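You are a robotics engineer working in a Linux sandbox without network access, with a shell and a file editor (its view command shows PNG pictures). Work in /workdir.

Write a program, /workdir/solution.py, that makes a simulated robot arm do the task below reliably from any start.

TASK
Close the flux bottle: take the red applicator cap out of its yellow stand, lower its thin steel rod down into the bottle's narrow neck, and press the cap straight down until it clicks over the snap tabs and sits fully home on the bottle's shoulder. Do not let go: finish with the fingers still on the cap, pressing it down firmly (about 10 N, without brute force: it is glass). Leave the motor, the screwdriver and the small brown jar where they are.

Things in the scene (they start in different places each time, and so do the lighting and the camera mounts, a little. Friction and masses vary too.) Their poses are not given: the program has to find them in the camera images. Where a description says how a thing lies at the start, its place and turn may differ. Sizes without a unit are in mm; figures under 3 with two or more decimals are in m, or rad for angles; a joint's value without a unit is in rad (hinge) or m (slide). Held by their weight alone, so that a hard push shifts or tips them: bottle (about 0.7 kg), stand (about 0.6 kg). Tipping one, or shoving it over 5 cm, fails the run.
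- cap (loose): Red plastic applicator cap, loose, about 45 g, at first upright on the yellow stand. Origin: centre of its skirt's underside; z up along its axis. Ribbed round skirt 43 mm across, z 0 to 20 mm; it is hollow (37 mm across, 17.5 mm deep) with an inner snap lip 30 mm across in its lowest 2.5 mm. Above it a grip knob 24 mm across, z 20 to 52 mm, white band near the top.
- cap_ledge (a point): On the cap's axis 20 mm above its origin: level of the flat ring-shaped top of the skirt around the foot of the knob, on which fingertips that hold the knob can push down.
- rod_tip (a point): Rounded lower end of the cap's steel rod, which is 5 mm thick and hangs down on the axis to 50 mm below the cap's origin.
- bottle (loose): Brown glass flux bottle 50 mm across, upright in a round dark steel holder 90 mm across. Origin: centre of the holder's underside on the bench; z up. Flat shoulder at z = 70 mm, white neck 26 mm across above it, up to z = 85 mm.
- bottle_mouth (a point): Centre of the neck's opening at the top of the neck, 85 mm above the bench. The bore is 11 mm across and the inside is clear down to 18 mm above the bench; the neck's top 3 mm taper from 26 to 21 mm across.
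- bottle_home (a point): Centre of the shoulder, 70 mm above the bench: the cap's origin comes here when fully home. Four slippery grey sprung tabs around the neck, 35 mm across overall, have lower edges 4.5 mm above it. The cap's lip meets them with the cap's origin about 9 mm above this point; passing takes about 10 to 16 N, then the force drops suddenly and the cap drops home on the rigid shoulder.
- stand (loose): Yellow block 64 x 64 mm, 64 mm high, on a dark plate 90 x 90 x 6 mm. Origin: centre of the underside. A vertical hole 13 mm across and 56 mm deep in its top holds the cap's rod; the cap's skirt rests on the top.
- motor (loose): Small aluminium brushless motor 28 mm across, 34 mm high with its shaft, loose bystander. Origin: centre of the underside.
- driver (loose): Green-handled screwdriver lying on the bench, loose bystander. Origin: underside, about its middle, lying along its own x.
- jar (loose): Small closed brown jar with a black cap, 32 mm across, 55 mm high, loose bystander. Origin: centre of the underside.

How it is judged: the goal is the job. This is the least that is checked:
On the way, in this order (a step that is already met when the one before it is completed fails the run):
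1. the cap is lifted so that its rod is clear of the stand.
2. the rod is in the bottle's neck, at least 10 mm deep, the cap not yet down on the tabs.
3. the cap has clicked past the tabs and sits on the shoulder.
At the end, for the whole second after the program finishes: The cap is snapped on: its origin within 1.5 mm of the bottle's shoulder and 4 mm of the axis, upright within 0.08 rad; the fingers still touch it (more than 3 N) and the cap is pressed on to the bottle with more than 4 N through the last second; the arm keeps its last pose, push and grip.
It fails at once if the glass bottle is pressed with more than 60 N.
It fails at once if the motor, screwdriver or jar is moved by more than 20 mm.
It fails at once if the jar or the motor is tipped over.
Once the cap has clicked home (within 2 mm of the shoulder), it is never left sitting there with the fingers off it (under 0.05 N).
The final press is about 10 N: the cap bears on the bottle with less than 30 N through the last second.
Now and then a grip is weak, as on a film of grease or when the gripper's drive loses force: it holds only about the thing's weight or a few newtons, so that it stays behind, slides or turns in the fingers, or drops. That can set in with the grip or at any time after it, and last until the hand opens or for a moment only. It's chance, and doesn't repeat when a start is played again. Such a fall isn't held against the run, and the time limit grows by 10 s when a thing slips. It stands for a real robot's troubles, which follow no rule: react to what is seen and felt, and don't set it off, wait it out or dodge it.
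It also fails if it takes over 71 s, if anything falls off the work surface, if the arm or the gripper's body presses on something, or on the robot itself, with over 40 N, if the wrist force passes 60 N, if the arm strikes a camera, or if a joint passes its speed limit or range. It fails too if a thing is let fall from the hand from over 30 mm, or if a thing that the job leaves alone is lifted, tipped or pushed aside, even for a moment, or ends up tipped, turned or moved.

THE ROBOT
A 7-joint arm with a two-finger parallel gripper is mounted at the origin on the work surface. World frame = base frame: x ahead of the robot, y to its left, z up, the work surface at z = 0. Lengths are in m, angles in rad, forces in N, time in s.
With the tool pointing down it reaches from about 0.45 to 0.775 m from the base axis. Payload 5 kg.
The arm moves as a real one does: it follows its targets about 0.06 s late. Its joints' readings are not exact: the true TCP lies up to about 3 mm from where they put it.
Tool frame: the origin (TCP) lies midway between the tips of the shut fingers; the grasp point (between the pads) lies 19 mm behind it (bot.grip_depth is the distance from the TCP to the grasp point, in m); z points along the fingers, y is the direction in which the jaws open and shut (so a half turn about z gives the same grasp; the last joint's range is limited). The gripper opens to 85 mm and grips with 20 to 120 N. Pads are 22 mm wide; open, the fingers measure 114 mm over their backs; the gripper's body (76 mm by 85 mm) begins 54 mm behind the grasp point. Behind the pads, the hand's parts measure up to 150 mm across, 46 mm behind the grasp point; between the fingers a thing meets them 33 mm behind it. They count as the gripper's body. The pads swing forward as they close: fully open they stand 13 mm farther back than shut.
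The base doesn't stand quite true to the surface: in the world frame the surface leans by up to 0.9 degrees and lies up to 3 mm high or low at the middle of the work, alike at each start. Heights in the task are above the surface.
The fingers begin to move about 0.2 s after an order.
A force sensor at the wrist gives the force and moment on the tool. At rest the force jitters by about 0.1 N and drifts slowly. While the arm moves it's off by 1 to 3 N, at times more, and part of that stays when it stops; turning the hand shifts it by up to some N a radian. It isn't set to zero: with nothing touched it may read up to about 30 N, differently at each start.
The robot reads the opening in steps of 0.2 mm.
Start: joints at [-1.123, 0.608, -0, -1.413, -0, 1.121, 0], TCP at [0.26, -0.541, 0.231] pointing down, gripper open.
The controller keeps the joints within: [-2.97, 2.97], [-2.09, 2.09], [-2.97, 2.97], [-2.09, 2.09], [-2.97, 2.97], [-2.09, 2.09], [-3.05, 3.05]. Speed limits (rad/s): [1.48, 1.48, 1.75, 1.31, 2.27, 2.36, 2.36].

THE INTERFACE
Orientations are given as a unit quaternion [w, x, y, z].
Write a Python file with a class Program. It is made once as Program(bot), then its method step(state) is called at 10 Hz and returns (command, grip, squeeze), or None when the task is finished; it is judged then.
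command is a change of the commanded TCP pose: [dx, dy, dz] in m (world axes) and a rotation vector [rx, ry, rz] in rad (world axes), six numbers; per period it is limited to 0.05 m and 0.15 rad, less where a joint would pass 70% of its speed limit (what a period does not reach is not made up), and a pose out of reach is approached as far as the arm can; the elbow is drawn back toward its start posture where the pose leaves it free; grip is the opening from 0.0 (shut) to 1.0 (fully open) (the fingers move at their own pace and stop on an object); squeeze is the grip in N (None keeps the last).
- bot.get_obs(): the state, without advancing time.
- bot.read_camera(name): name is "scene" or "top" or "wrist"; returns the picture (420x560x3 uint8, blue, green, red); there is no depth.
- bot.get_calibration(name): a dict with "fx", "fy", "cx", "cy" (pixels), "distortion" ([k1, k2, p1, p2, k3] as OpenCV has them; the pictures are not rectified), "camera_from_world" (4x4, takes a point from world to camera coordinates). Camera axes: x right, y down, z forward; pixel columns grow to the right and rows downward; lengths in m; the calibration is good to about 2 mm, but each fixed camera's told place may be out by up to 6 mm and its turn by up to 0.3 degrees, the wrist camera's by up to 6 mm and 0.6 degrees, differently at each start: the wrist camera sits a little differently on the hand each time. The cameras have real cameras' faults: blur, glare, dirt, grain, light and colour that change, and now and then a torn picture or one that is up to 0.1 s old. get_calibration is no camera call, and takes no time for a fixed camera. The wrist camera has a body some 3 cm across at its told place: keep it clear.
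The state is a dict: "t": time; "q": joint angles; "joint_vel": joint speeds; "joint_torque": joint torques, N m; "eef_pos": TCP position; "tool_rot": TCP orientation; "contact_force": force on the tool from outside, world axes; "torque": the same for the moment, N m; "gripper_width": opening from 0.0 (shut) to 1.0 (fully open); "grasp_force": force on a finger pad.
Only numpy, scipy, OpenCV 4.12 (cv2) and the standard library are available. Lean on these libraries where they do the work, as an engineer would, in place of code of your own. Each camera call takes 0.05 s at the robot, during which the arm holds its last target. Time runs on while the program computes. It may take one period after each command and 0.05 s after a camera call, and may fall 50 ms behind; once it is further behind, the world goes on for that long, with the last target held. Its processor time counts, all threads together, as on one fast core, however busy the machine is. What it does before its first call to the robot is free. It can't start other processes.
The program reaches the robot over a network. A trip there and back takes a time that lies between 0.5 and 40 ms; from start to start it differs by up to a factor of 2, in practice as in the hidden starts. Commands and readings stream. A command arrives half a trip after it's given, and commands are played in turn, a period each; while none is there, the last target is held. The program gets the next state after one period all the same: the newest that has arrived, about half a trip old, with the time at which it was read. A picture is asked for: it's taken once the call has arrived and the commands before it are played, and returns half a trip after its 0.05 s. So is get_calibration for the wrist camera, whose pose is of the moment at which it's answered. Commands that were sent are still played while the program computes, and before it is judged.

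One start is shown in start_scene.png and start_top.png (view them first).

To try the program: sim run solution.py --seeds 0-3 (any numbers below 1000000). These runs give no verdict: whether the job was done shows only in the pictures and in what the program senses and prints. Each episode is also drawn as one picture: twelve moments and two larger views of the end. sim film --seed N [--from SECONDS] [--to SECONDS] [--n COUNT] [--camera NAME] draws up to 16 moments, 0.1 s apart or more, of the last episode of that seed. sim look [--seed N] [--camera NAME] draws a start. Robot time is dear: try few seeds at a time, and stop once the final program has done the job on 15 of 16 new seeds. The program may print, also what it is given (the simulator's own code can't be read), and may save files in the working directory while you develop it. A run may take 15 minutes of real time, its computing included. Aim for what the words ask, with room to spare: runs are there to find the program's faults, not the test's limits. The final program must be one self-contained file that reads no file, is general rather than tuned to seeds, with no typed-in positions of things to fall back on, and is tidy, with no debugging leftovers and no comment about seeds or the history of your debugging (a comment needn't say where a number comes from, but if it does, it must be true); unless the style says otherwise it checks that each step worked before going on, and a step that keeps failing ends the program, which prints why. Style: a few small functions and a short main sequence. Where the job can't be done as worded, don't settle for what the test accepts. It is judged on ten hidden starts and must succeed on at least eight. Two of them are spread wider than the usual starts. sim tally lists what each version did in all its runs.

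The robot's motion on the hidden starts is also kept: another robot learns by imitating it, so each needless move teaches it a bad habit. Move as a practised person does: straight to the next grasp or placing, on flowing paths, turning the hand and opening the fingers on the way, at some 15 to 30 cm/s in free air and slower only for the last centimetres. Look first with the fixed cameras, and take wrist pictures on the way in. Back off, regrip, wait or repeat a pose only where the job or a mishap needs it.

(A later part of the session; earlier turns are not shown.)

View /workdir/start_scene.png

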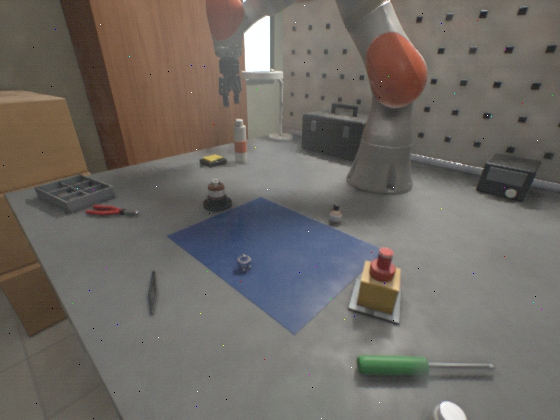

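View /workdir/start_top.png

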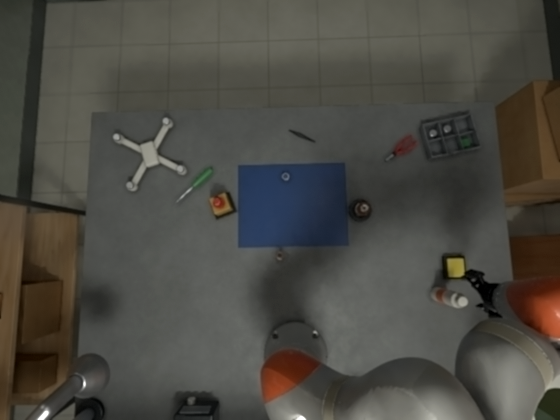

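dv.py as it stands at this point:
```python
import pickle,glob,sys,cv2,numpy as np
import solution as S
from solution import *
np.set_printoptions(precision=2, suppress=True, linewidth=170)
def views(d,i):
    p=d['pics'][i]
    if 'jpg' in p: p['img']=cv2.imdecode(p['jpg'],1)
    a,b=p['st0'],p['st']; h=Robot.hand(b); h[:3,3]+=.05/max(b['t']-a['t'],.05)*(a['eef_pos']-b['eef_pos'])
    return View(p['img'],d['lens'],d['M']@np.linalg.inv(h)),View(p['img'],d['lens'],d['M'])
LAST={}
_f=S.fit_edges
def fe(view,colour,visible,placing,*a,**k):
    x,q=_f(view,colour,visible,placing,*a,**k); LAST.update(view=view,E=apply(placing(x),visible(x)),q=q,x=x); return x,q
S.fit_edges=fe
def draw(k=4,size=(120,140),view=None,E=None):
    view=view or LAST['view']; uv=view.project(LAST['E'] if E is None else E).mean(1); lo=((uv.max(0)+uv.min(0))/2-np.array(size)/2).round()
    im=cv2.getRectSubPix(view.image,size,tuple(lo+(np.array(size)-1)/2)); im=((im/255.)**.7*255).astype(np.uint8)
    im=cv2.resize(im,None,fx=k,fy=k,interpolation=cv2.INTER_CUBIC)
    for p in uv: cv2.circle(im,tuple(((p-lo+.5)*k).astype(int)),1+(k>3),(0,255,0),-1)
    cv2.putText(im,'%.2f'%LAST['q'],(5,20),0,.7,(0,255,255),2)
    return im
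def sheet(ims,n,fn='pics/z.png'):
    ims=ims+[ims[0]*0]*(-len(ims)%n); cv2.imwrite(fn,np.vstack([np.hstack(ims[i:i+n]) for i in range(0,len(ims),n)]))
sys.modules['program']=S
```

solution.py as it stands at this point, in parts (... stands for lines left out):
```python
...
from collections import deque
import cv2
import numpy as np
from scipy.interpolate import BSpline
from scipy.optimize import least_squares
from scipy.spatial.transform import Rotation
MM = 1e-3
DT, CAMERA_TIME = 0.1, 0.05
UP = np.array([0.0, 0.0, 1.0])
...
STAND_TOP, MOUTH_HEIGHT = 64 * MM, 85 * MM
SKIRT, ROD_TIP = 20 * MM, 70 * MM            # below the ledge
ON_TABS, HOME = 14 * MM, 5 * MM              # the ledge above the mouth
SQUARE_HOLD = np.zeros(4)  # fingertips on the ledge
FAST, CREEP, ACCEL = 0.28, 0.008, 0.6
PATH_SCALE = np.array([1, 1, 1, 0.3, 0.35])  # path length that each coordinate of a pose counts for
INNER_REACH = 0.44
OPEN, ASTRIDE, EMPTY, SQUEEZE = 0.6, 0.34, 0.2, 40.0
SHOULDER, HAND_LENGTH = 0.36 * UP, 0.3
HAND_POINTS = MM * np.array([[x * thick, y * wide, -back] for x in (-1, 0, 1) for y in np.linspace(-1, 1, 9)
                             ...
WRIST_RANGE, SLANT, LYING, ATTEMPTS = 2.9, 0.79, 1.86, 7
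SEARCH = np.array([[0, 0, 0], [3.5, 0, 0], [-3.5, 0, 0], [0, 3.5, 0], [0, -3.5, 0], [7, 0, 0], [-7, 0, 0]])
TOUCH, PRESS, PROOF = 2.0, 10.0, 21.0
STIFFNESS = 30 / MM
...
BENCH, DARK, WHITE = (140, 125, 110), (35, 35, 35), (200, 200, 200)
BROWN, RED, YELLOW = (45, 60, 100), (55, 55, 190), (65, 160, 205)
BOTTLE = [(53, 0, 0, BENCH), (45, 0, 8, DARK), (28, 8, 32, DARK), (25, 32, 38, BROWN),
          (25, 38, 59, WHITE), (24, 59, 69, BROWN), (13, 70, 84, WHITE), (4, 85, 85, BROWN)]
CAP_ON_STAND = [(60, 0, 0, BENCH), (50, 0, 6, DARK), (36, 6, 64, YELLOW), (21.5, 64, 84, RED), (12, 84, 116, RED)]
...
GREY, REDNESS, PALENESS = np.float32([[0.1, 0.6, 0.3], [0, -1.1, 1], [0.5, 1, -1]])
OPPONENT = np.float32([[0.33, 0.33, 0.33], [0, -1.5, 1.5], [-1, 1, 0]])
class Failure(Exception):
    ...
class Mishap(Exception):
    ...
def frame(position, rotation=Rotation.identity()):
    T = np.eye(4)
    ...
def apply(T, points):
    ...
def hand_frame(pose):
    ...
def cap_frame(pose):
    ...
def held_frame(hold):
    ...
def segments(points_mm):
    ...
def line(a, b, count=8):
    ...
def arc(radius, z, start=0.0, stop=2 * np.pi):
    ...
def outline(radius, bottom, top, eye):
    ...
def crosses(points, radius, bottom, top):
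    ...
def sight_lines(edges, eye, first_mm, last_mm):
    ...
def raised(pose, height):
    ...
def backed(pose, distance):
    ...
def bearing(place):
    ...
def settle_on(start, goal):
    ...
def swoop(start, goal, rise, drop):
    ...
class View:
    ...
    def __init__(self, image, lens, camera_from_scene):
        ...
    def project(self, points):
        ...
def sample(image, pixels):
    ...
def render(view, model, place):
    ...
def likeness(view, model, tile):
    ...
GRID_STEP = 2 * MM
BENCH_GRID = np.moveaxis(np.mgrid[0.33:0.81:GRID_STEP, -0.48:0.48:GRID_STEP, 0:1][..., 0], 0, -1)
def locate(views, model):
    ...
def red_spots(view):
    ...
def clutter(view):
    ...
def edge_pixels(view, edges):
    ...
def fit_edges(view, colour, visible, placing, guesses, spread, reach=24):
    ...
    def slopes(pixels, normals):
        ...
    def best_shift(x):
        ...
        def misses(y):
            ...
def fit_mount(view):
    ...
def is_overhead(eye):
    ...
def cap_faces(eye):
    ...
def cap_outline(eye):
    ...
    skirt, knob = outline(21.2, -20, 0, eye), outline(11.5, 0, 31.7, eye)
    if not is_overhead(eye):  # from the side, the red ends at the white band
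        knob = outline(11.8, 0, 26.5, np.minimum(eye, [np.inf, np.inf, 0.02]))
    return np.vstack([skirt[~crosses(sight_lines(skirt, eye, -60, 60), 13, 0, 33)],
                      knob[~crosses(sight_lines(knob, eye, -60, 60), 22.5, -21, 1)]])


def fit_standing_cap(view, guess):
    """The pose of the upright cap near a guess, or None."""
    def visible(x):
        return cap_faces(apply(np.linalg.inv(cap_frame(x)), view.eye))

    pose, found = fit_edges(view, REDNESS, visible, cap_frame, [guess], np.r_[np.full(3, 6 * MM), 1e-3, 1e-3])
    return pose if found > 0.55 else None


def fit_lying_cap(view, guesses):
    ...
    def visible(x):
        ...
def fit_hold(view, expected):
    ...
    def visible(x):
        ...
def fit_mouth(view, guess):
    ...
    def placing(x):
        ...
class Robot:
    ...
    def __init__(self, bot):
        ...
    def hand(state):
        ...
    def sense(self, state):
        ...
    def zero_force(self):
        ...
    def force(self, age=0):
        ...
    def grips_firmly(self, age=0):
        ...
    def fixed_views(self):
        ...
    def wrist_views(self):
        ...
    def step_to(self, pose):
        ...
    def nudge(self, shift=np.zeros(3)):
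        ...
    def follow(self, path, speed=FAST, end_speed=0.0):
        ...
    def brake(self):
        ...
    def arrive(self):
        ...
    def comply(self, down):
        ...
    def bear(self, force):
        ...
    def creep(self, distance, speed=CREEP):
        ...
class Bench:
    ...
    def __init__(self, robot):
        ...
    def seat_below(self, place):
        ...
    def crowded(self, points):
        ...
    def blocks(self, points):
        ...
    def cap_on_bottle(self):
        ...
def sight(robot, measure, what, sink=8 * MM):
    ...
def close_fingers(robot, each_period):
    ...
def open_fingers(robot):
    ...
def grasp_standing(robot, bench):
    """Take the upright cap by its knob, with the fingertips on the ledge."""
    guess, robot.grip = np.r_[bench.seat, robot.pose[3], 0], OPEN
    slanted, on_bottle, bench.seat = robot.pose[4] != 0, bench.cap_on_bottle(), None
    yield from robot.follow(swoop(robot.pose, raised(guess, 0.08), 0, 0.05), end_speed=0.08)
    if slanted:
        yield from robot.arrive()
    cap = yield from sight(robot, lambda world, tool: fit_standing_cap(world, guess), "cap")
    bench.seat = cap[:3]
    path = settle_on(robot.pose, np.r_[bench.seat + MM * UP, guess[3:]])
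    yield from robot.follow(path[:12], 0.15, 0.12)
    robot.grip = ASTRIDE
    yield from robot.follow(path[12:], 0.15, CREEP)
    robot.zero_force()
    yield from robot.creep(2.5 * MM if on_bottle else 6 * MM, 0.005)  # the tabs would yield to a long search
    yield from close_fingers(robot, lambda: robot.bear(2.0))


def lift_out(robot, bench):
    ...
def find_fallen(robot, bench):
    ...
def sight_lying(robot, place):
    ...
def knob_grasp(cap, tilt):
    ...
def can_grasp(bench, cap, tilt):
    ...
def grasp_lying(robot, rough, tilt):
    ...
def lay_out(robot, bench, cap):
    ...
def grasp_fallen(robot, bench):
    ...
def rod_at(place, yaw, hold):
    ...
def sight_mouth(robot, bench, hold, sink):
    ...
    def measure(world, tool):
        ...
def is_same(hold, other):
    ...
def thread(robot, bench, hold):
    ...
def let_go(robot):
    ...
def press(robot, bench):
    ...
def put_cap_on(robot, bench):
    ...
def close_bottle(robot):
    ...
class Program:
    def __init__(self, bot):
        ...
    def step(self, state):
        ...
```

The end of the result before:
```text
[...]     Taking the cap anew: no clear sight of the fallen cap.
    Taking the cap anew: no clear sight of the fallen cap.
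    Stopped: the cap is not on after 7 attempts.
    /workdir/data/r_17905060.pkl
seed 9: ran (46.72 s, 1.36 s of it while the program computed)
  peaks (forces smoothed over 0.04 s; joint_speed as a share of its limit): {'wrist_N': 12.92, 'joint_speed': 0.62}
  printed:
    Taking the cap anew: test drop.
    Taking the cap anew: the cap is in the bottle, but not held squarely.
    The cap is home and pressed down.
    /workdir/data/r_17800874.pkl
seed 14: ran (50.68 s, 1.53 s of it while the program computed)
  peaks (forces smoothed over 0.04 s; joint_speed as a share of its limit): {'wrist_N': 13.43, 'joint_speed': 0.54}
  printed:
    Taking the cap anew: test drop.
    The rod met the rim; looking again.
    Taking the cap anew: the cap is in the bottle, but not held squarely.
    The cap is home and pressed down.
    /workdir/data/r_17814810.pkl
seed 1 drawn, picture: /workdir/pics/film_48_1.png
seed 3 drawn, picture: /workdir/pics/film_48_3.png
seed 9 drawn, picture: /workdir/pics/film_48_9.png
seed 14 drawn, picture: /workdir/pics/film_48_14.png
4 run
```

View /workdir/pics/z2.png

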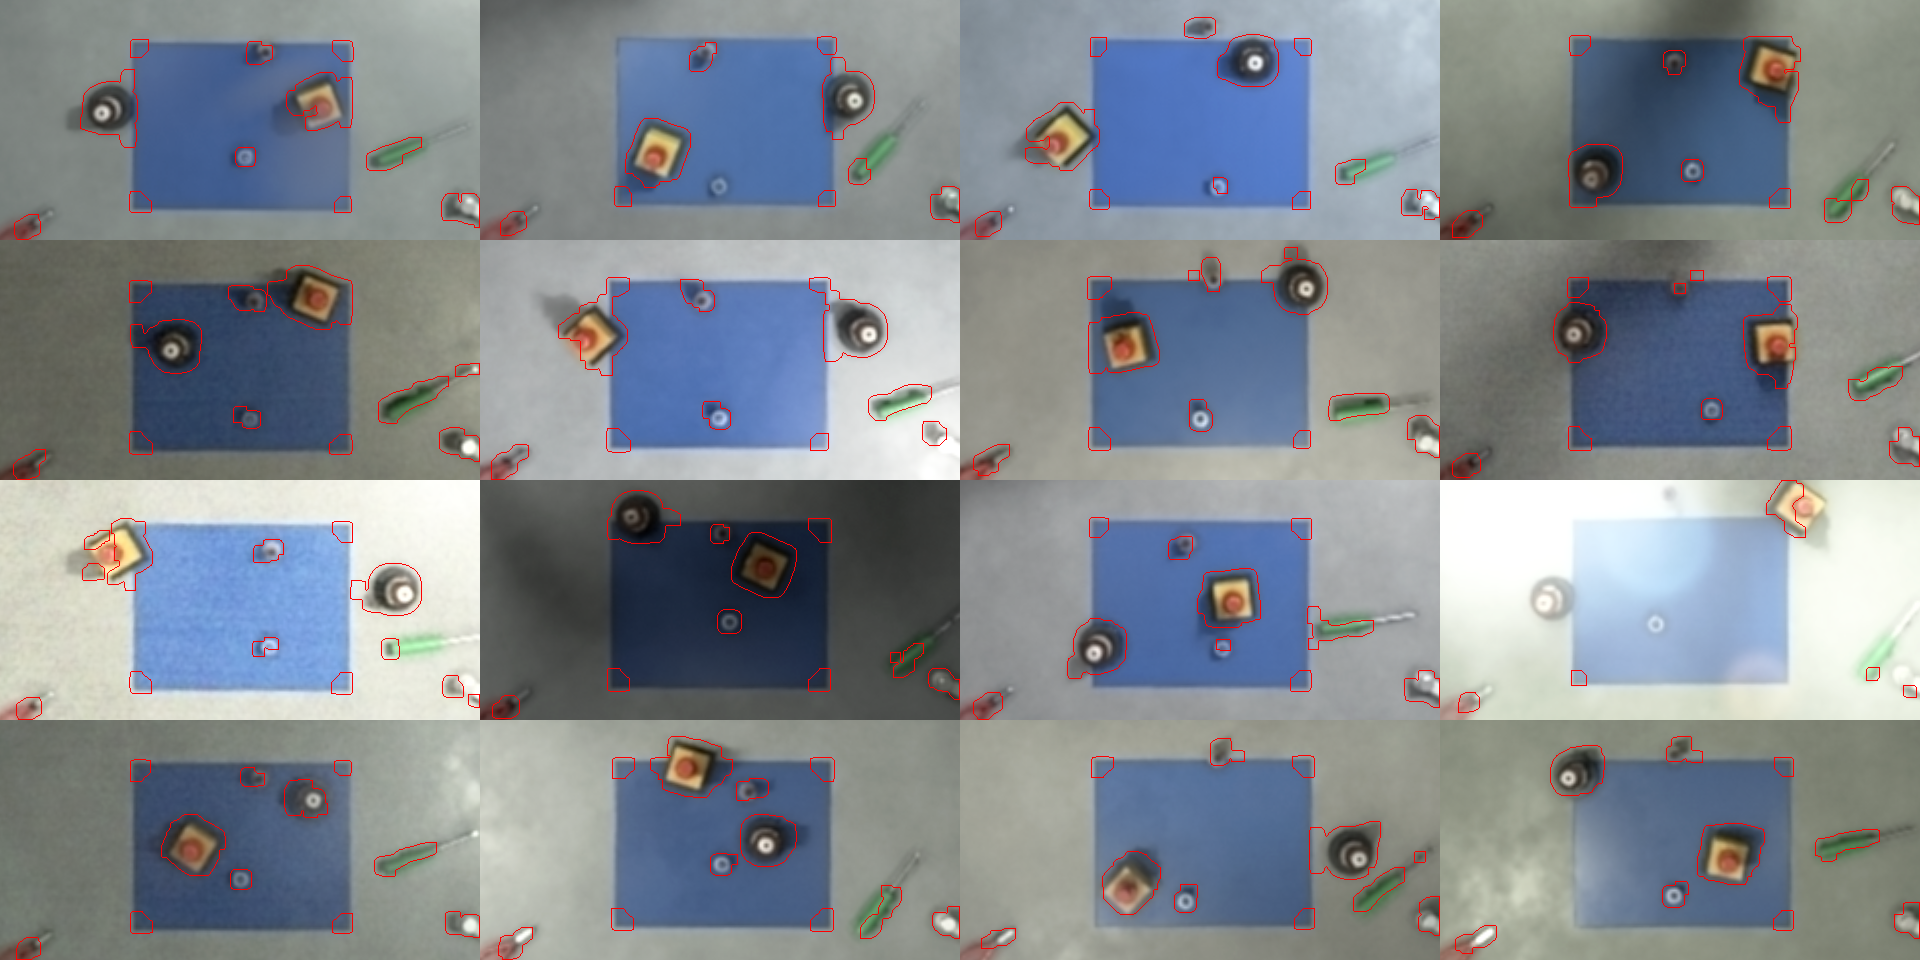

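```bash
cd /workdir; cat > t14.py <<'E'
from dv import *
ims=[]
def full():
    im=LAST['view'].image.astype(np.uint8)
    for p in LAST['view'].project(LAST['E']).mean(1): cv2.circle(im,tuple(p.round().astype(int)),1,(0,255,0),-1)
    cv2.putText(im,'%.2f'%LAST['q'],(5,20),0,.7,(0,255,255),2); return im
for f in sys.argv[1:]:
    d=pickle.load(open(f,'rb')); print(f)
    for nm,k in (('fit_hold',1),('fit_mouth',0),('fit_standing_cap',0)):
        F=[x for x in d['fits'] if x[0]==nm]
        for n,i,r,a in F[-4:]: getattr(S,nm)(views(d,i)[k],a[0]); print(nm,i,a[0]*1e3,LAST['x']*1e3,round(LAST['q'],2))
        ims.append(full() if F else np.zeros((420,560,3),np.uint8))
    w='';
    for s in d['log']:
        x='/'.join(s['where'].split('/')[1:3])
        if x!=w: print('%.1f %s'%(s['t'],x),end='; '); w=x
    print(d['log'][-1]['eef_pos']*1e3)
sheet(ims,3)
E
python3 t14.py data/r_17806684.pkl data/r_17905060.pkl data/r_17800874.pkl data/r_17814810.pkl
```

View /workdir/pics/z.png

```text
data/r_17806684.pkl
fit_hold 19 [  13.17    0.      4.19 1071.12] [  14.74   -0.37   -0.45 1064.73] 0.62
fit_hold 20 [  13.17    0.      4.19 1071.12] [  14.84   -0.42   -0.7  1069.27] 0.7
fit_mouth 19 [526. 252.  85.] [526.52 246.37  82.98 -12.79   9.28] 0.76
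fit_mouth 20 [526. 252.  85.] [526.58 246.2   82.87 -12.72   2.91] 0.76
fit_standing_cap 3 [  638.    -128.      84.   -1122.99     0.  ] [  636.76  -131.82    80.98 -1122.99     0.02] 0.92
fit_standing_cap 4 [  638.    -128.      84.   -1122.99     0.  ] [  636.54  -131.87    83.08 -1122.99     0.07] 0.95
fit_standing_cap 21 [ 526.63  246.11   96.79 2246.78    0.  ] [ 525.7   248.55  104.15 2246.78    0.12] 0.79
fit_standing_cap 22 [ 526.63  246.11   96.79 2246.78    0.  ] [ 525.72  248.36  103.64 2246.78    0.14] 0.79
0.0 grasp_standing/follow; 3.4 grasp_standing/sight; 3.6 grasp_standing/follow; 4.6 grasp_standing/creep; 5.1 grasp_standing/close_fingers; 5.4 ; 5.8 thread/follow; 8.7 thread/nudge; 9.0 thread/follow; 10.1 follow; 10.9 grasp_fallen/find_fallen; 11.3 grasp_fallen/sight_lying; 13.3 grasp_fallen/lay_out; 22.8 grasp_fallen/grasp_lying; 27.8 thread/thread; 35.9 creep/comply; 36.4 creep/nudge; 36.5 open_fingers/nudge; 36.9 follow; 37.7 grasp_standing/follow; 39.4 grasp_standing/arrive; 39.7 grasp_standing/sight; 39.9 grasp_standing/follow; 40.8 grasp_standing/creep; 41.3 grasp_standing/close_fingers; 41.6 press/comply; 42.4 press/bear; 43.7 ; [525.6  248.32  94.4 ]
data/r_17905060.pkl
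fit_hold 20 [  13.16    0.      4.21 1069.63] [  14.65   -0.01    0.42 1071.79] 0.79
fit_hold 21 [  13.16    0.      4.21 1069.63] [  14.63   -0.01    0.61 1075.04] 0.75
fit_mouth 20 [508. 286.  85.] [511.3  287.97  83.99   4.78  21.87] 0.79
fit_mouth 21 [508. 286.  85.] [511.3  287.95  84.01   5.17  21.56] 0.8
fit_standing_cap 26 [  511.32   288.01    97.98 -1287.24     0.  ] [  515.42   287.46   107.26 -1287.24     0.03] 0.47
fit_standing_cap 27 [  511.32   288.01    97.98 -1287.24     0.  ] [  515.39   287.85   106.35 -1287.24     0.07] 0.48
fit_standing_cap 28 [  511.32   288.01    97.98 -1287.24     0.  ] [  515.     289.26   103.05 -1287.24     0.08] 0.51
fit_standing_cap 29 [  511.32   288.01    97.98 -1287.24     0.  ] [  514.89   289.58   102.3  -1287.24     0.03] 0.48
0.0 grasp_standing/follow; 2.6 grasp_standing/sight; 3.0 grasp_standing/follow; 4.0 grasp_standing/creep; 4.9 grasp_standing/close_fingers; 5.2 ; 5.6 thread/follow; 7.5 thread/nudge; 7.8 thread/follow; 8.9 follow; 9.7 grasp_fallen/find_fallen; 10.0 grasp_fallen/sight_lying; 12.0 grasp_fallen/lay_out; 22.4 grasp_fallen/grasp_lying; 27.4 thread/thread; 34.5 creep/comply; 34.8 creep/nudge; 34.9 open_fingers/nudge; 35.3 follow; 36.1 grasp_standing/follow; 37.9 grasp_standing/arrive; 38.2 grasp_standing/sight; 39.5 grasp_fallen/find_fallen; 39.8 grasp_fallen/sight_lying; 43.2 grasp_fallen/find_fallen; 43.6 grasp_fallen/sight_lying; 47.0 grasp_fallen/find_fallen; 47.4 grasp_fallen/sight_lying; 51.0 grasp_fallen/find_fallen; 51.3 grasp_fallen/sight_lying; 55.2 ; [513.99 293.99 140.  ]
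data/r_17800874.pkl
fit_hold 19 [  13.16    0.      4.19 1070.95] [  14.04   -0.73    0.86 1077.14] 0.64
fit_hold 20 [  13.16    0.      4.19 1070.95] [  14.13   -0.85    0.89 1086.08] 0.67
fit_mouth 19 [544. 316.  85.] [539.88 310.49  82.19  -2.56   8.85] 0.78
fit_mouth 20 [544. 316.  85.] [539.97 310.42  82.1   -1.82   9.45] 0.76
fit_standing_cap 3 [  470.    -242.      84.   -1122.96     0.  ] [  468.71  -247.52    86.06 -1122.96     0.12] 0.93
fit_standing_cap 4 [  470.    -242.      84.   -1122.96     0.  ] [  468.72  -247.48    86.14 -1122.96     0.07] 0.97
fit_standing_cap 21 [ 539.88  310.46   96.18 2326.24    0.  ] [ 539.14  312.9   101.63 2326.24   -0.01] 0.86
fit_standing_cap 22 [ 539.88  310.46   96.18 2326.24    0.  ] [ 539.13  312.84  101.45 2326.24   -0.05] 0.88
0.0 grasp_standing/follow; 2.7 grasp_standing/sight; 2.9 grasp_standing/follow; 3.9 grasp_standing/creep; 4.6 grasp_standing/close_fingers; 4.9 ; 5.3 thread/follow; 9.2 thread/nudge; 9.5 thread/follow; 10.6 follow; 11.4 grasp_fallen/find_fallen; 11.7 grasp_fallen/sight_lying; 13.6 grasp_fallen/lay_out; 23.7 grasp_fallen/grasp_lying; 28.8 thread/thread; 37.2 creep/comply; 37.9 creep/nudge; 38.0 open_fingers/nudge; 38.4 follow; 39.2 grasp_standing/follow; 41.0 grasp_standing/arrive; 41.3 grasp_standing/sight; 41.5 grasp_standing/follow; 42.4 grasp_standing/creep; 42.9 grasp_standing/close_fingers; 43.2 press/comply; 44.0 press/bear; 45.4 ; [539.17 312.78  91.92]
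data/r_17814810.pkl
fit_hold 19 [  13.16    0.      4.19 1070.61] [  15.81   -0.67    0.75 1184.97] 0.57
fit_hold 20 [  13.16    0.      4.19 1070.61] [  16.04   -0.79    0.27 1192.68] 0.53
fit_hold 21 [  15.89   -0.77    0.32 1189.01] [  15.56   -0.49    0.67 1170.52] 0.45
fit_hold 22 [  15.89   -0.77    0.32 1189.01] [  15.51   -0.53    0.66 1165.47] 0.5
fit_mouth 19 [598. 304.  85.] [599.67 296.62  81.06 -15.35   4.02] 0.72
fit_mouth 20 [598. 304.  85.] [599.57 296.67  81.15 -16.55   0.12] 0.7
fit_mouth 21 [599.66 296.61  81.06] [599.14 296.92  81.53 -19.75  -2.09] 0.67
fit_mouth 22 [599.66 296.61  81.06] [599.13 296.99  81.56 -18.91   0.5 ] 0.63
fit_standing_cap 3 [  662.    -144.      84.   -1123.05     0.  ] [  665.02  -146.35    83.57 -1123.05     0.12] 0.85
fit_standing_cap 4 [  662.    -144.      84.   -1123.05     0.  ] [  665.06  -146.47    83.74 -1123.05     0.12] 0.92
fit_standing_cap 23 [ 599.12  296.93   95.54 2270.31    0.  ] [ 596.13  301.43  100.63 2270.31   -0.4 ] 0.71
fit_standing_cap 24 [ 599.12  296.93   95.54 2270.31    0.  ] [ 596.19  301.36  100.15 2270.31   -0.35] 0.74
0.0 grasp_standing/follow; 3.3 grasp_standing/sight; 3.4 grasp_standing/follow; 4.5 grasp_standing/creep; 5.5 grasp_standing/close_fingers; 5.8 ; 6.2 thread/follow; 8.8 thread/nudge; 9.1 thread/follow; 10.2 follow; 11.0 grasp_fallen/find_fallen; 11.2 grasp_fallen/sight_lying; 13.3 grasp_fallen/lay_out; 23.7 grasp_fallen/grasp_lying; 28.9 thread/thread; 41.3 creep/comply; 42.0 creep/nudge; 42.1 open_fingers/nudge; 42.5 follow; 43.3 grasp_standing/follow; 45.1 grasp_standing/arrive; 45.4 grasp_standing/sight; 45.5 grasp_standing/follow; 46.5 grasp_standing/creep; 47.0 grasp_standing/close_fingers; 47.3 press/comply; 48.1 press/bear; 49.4 ; [596.28 301.2   91.12]
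```

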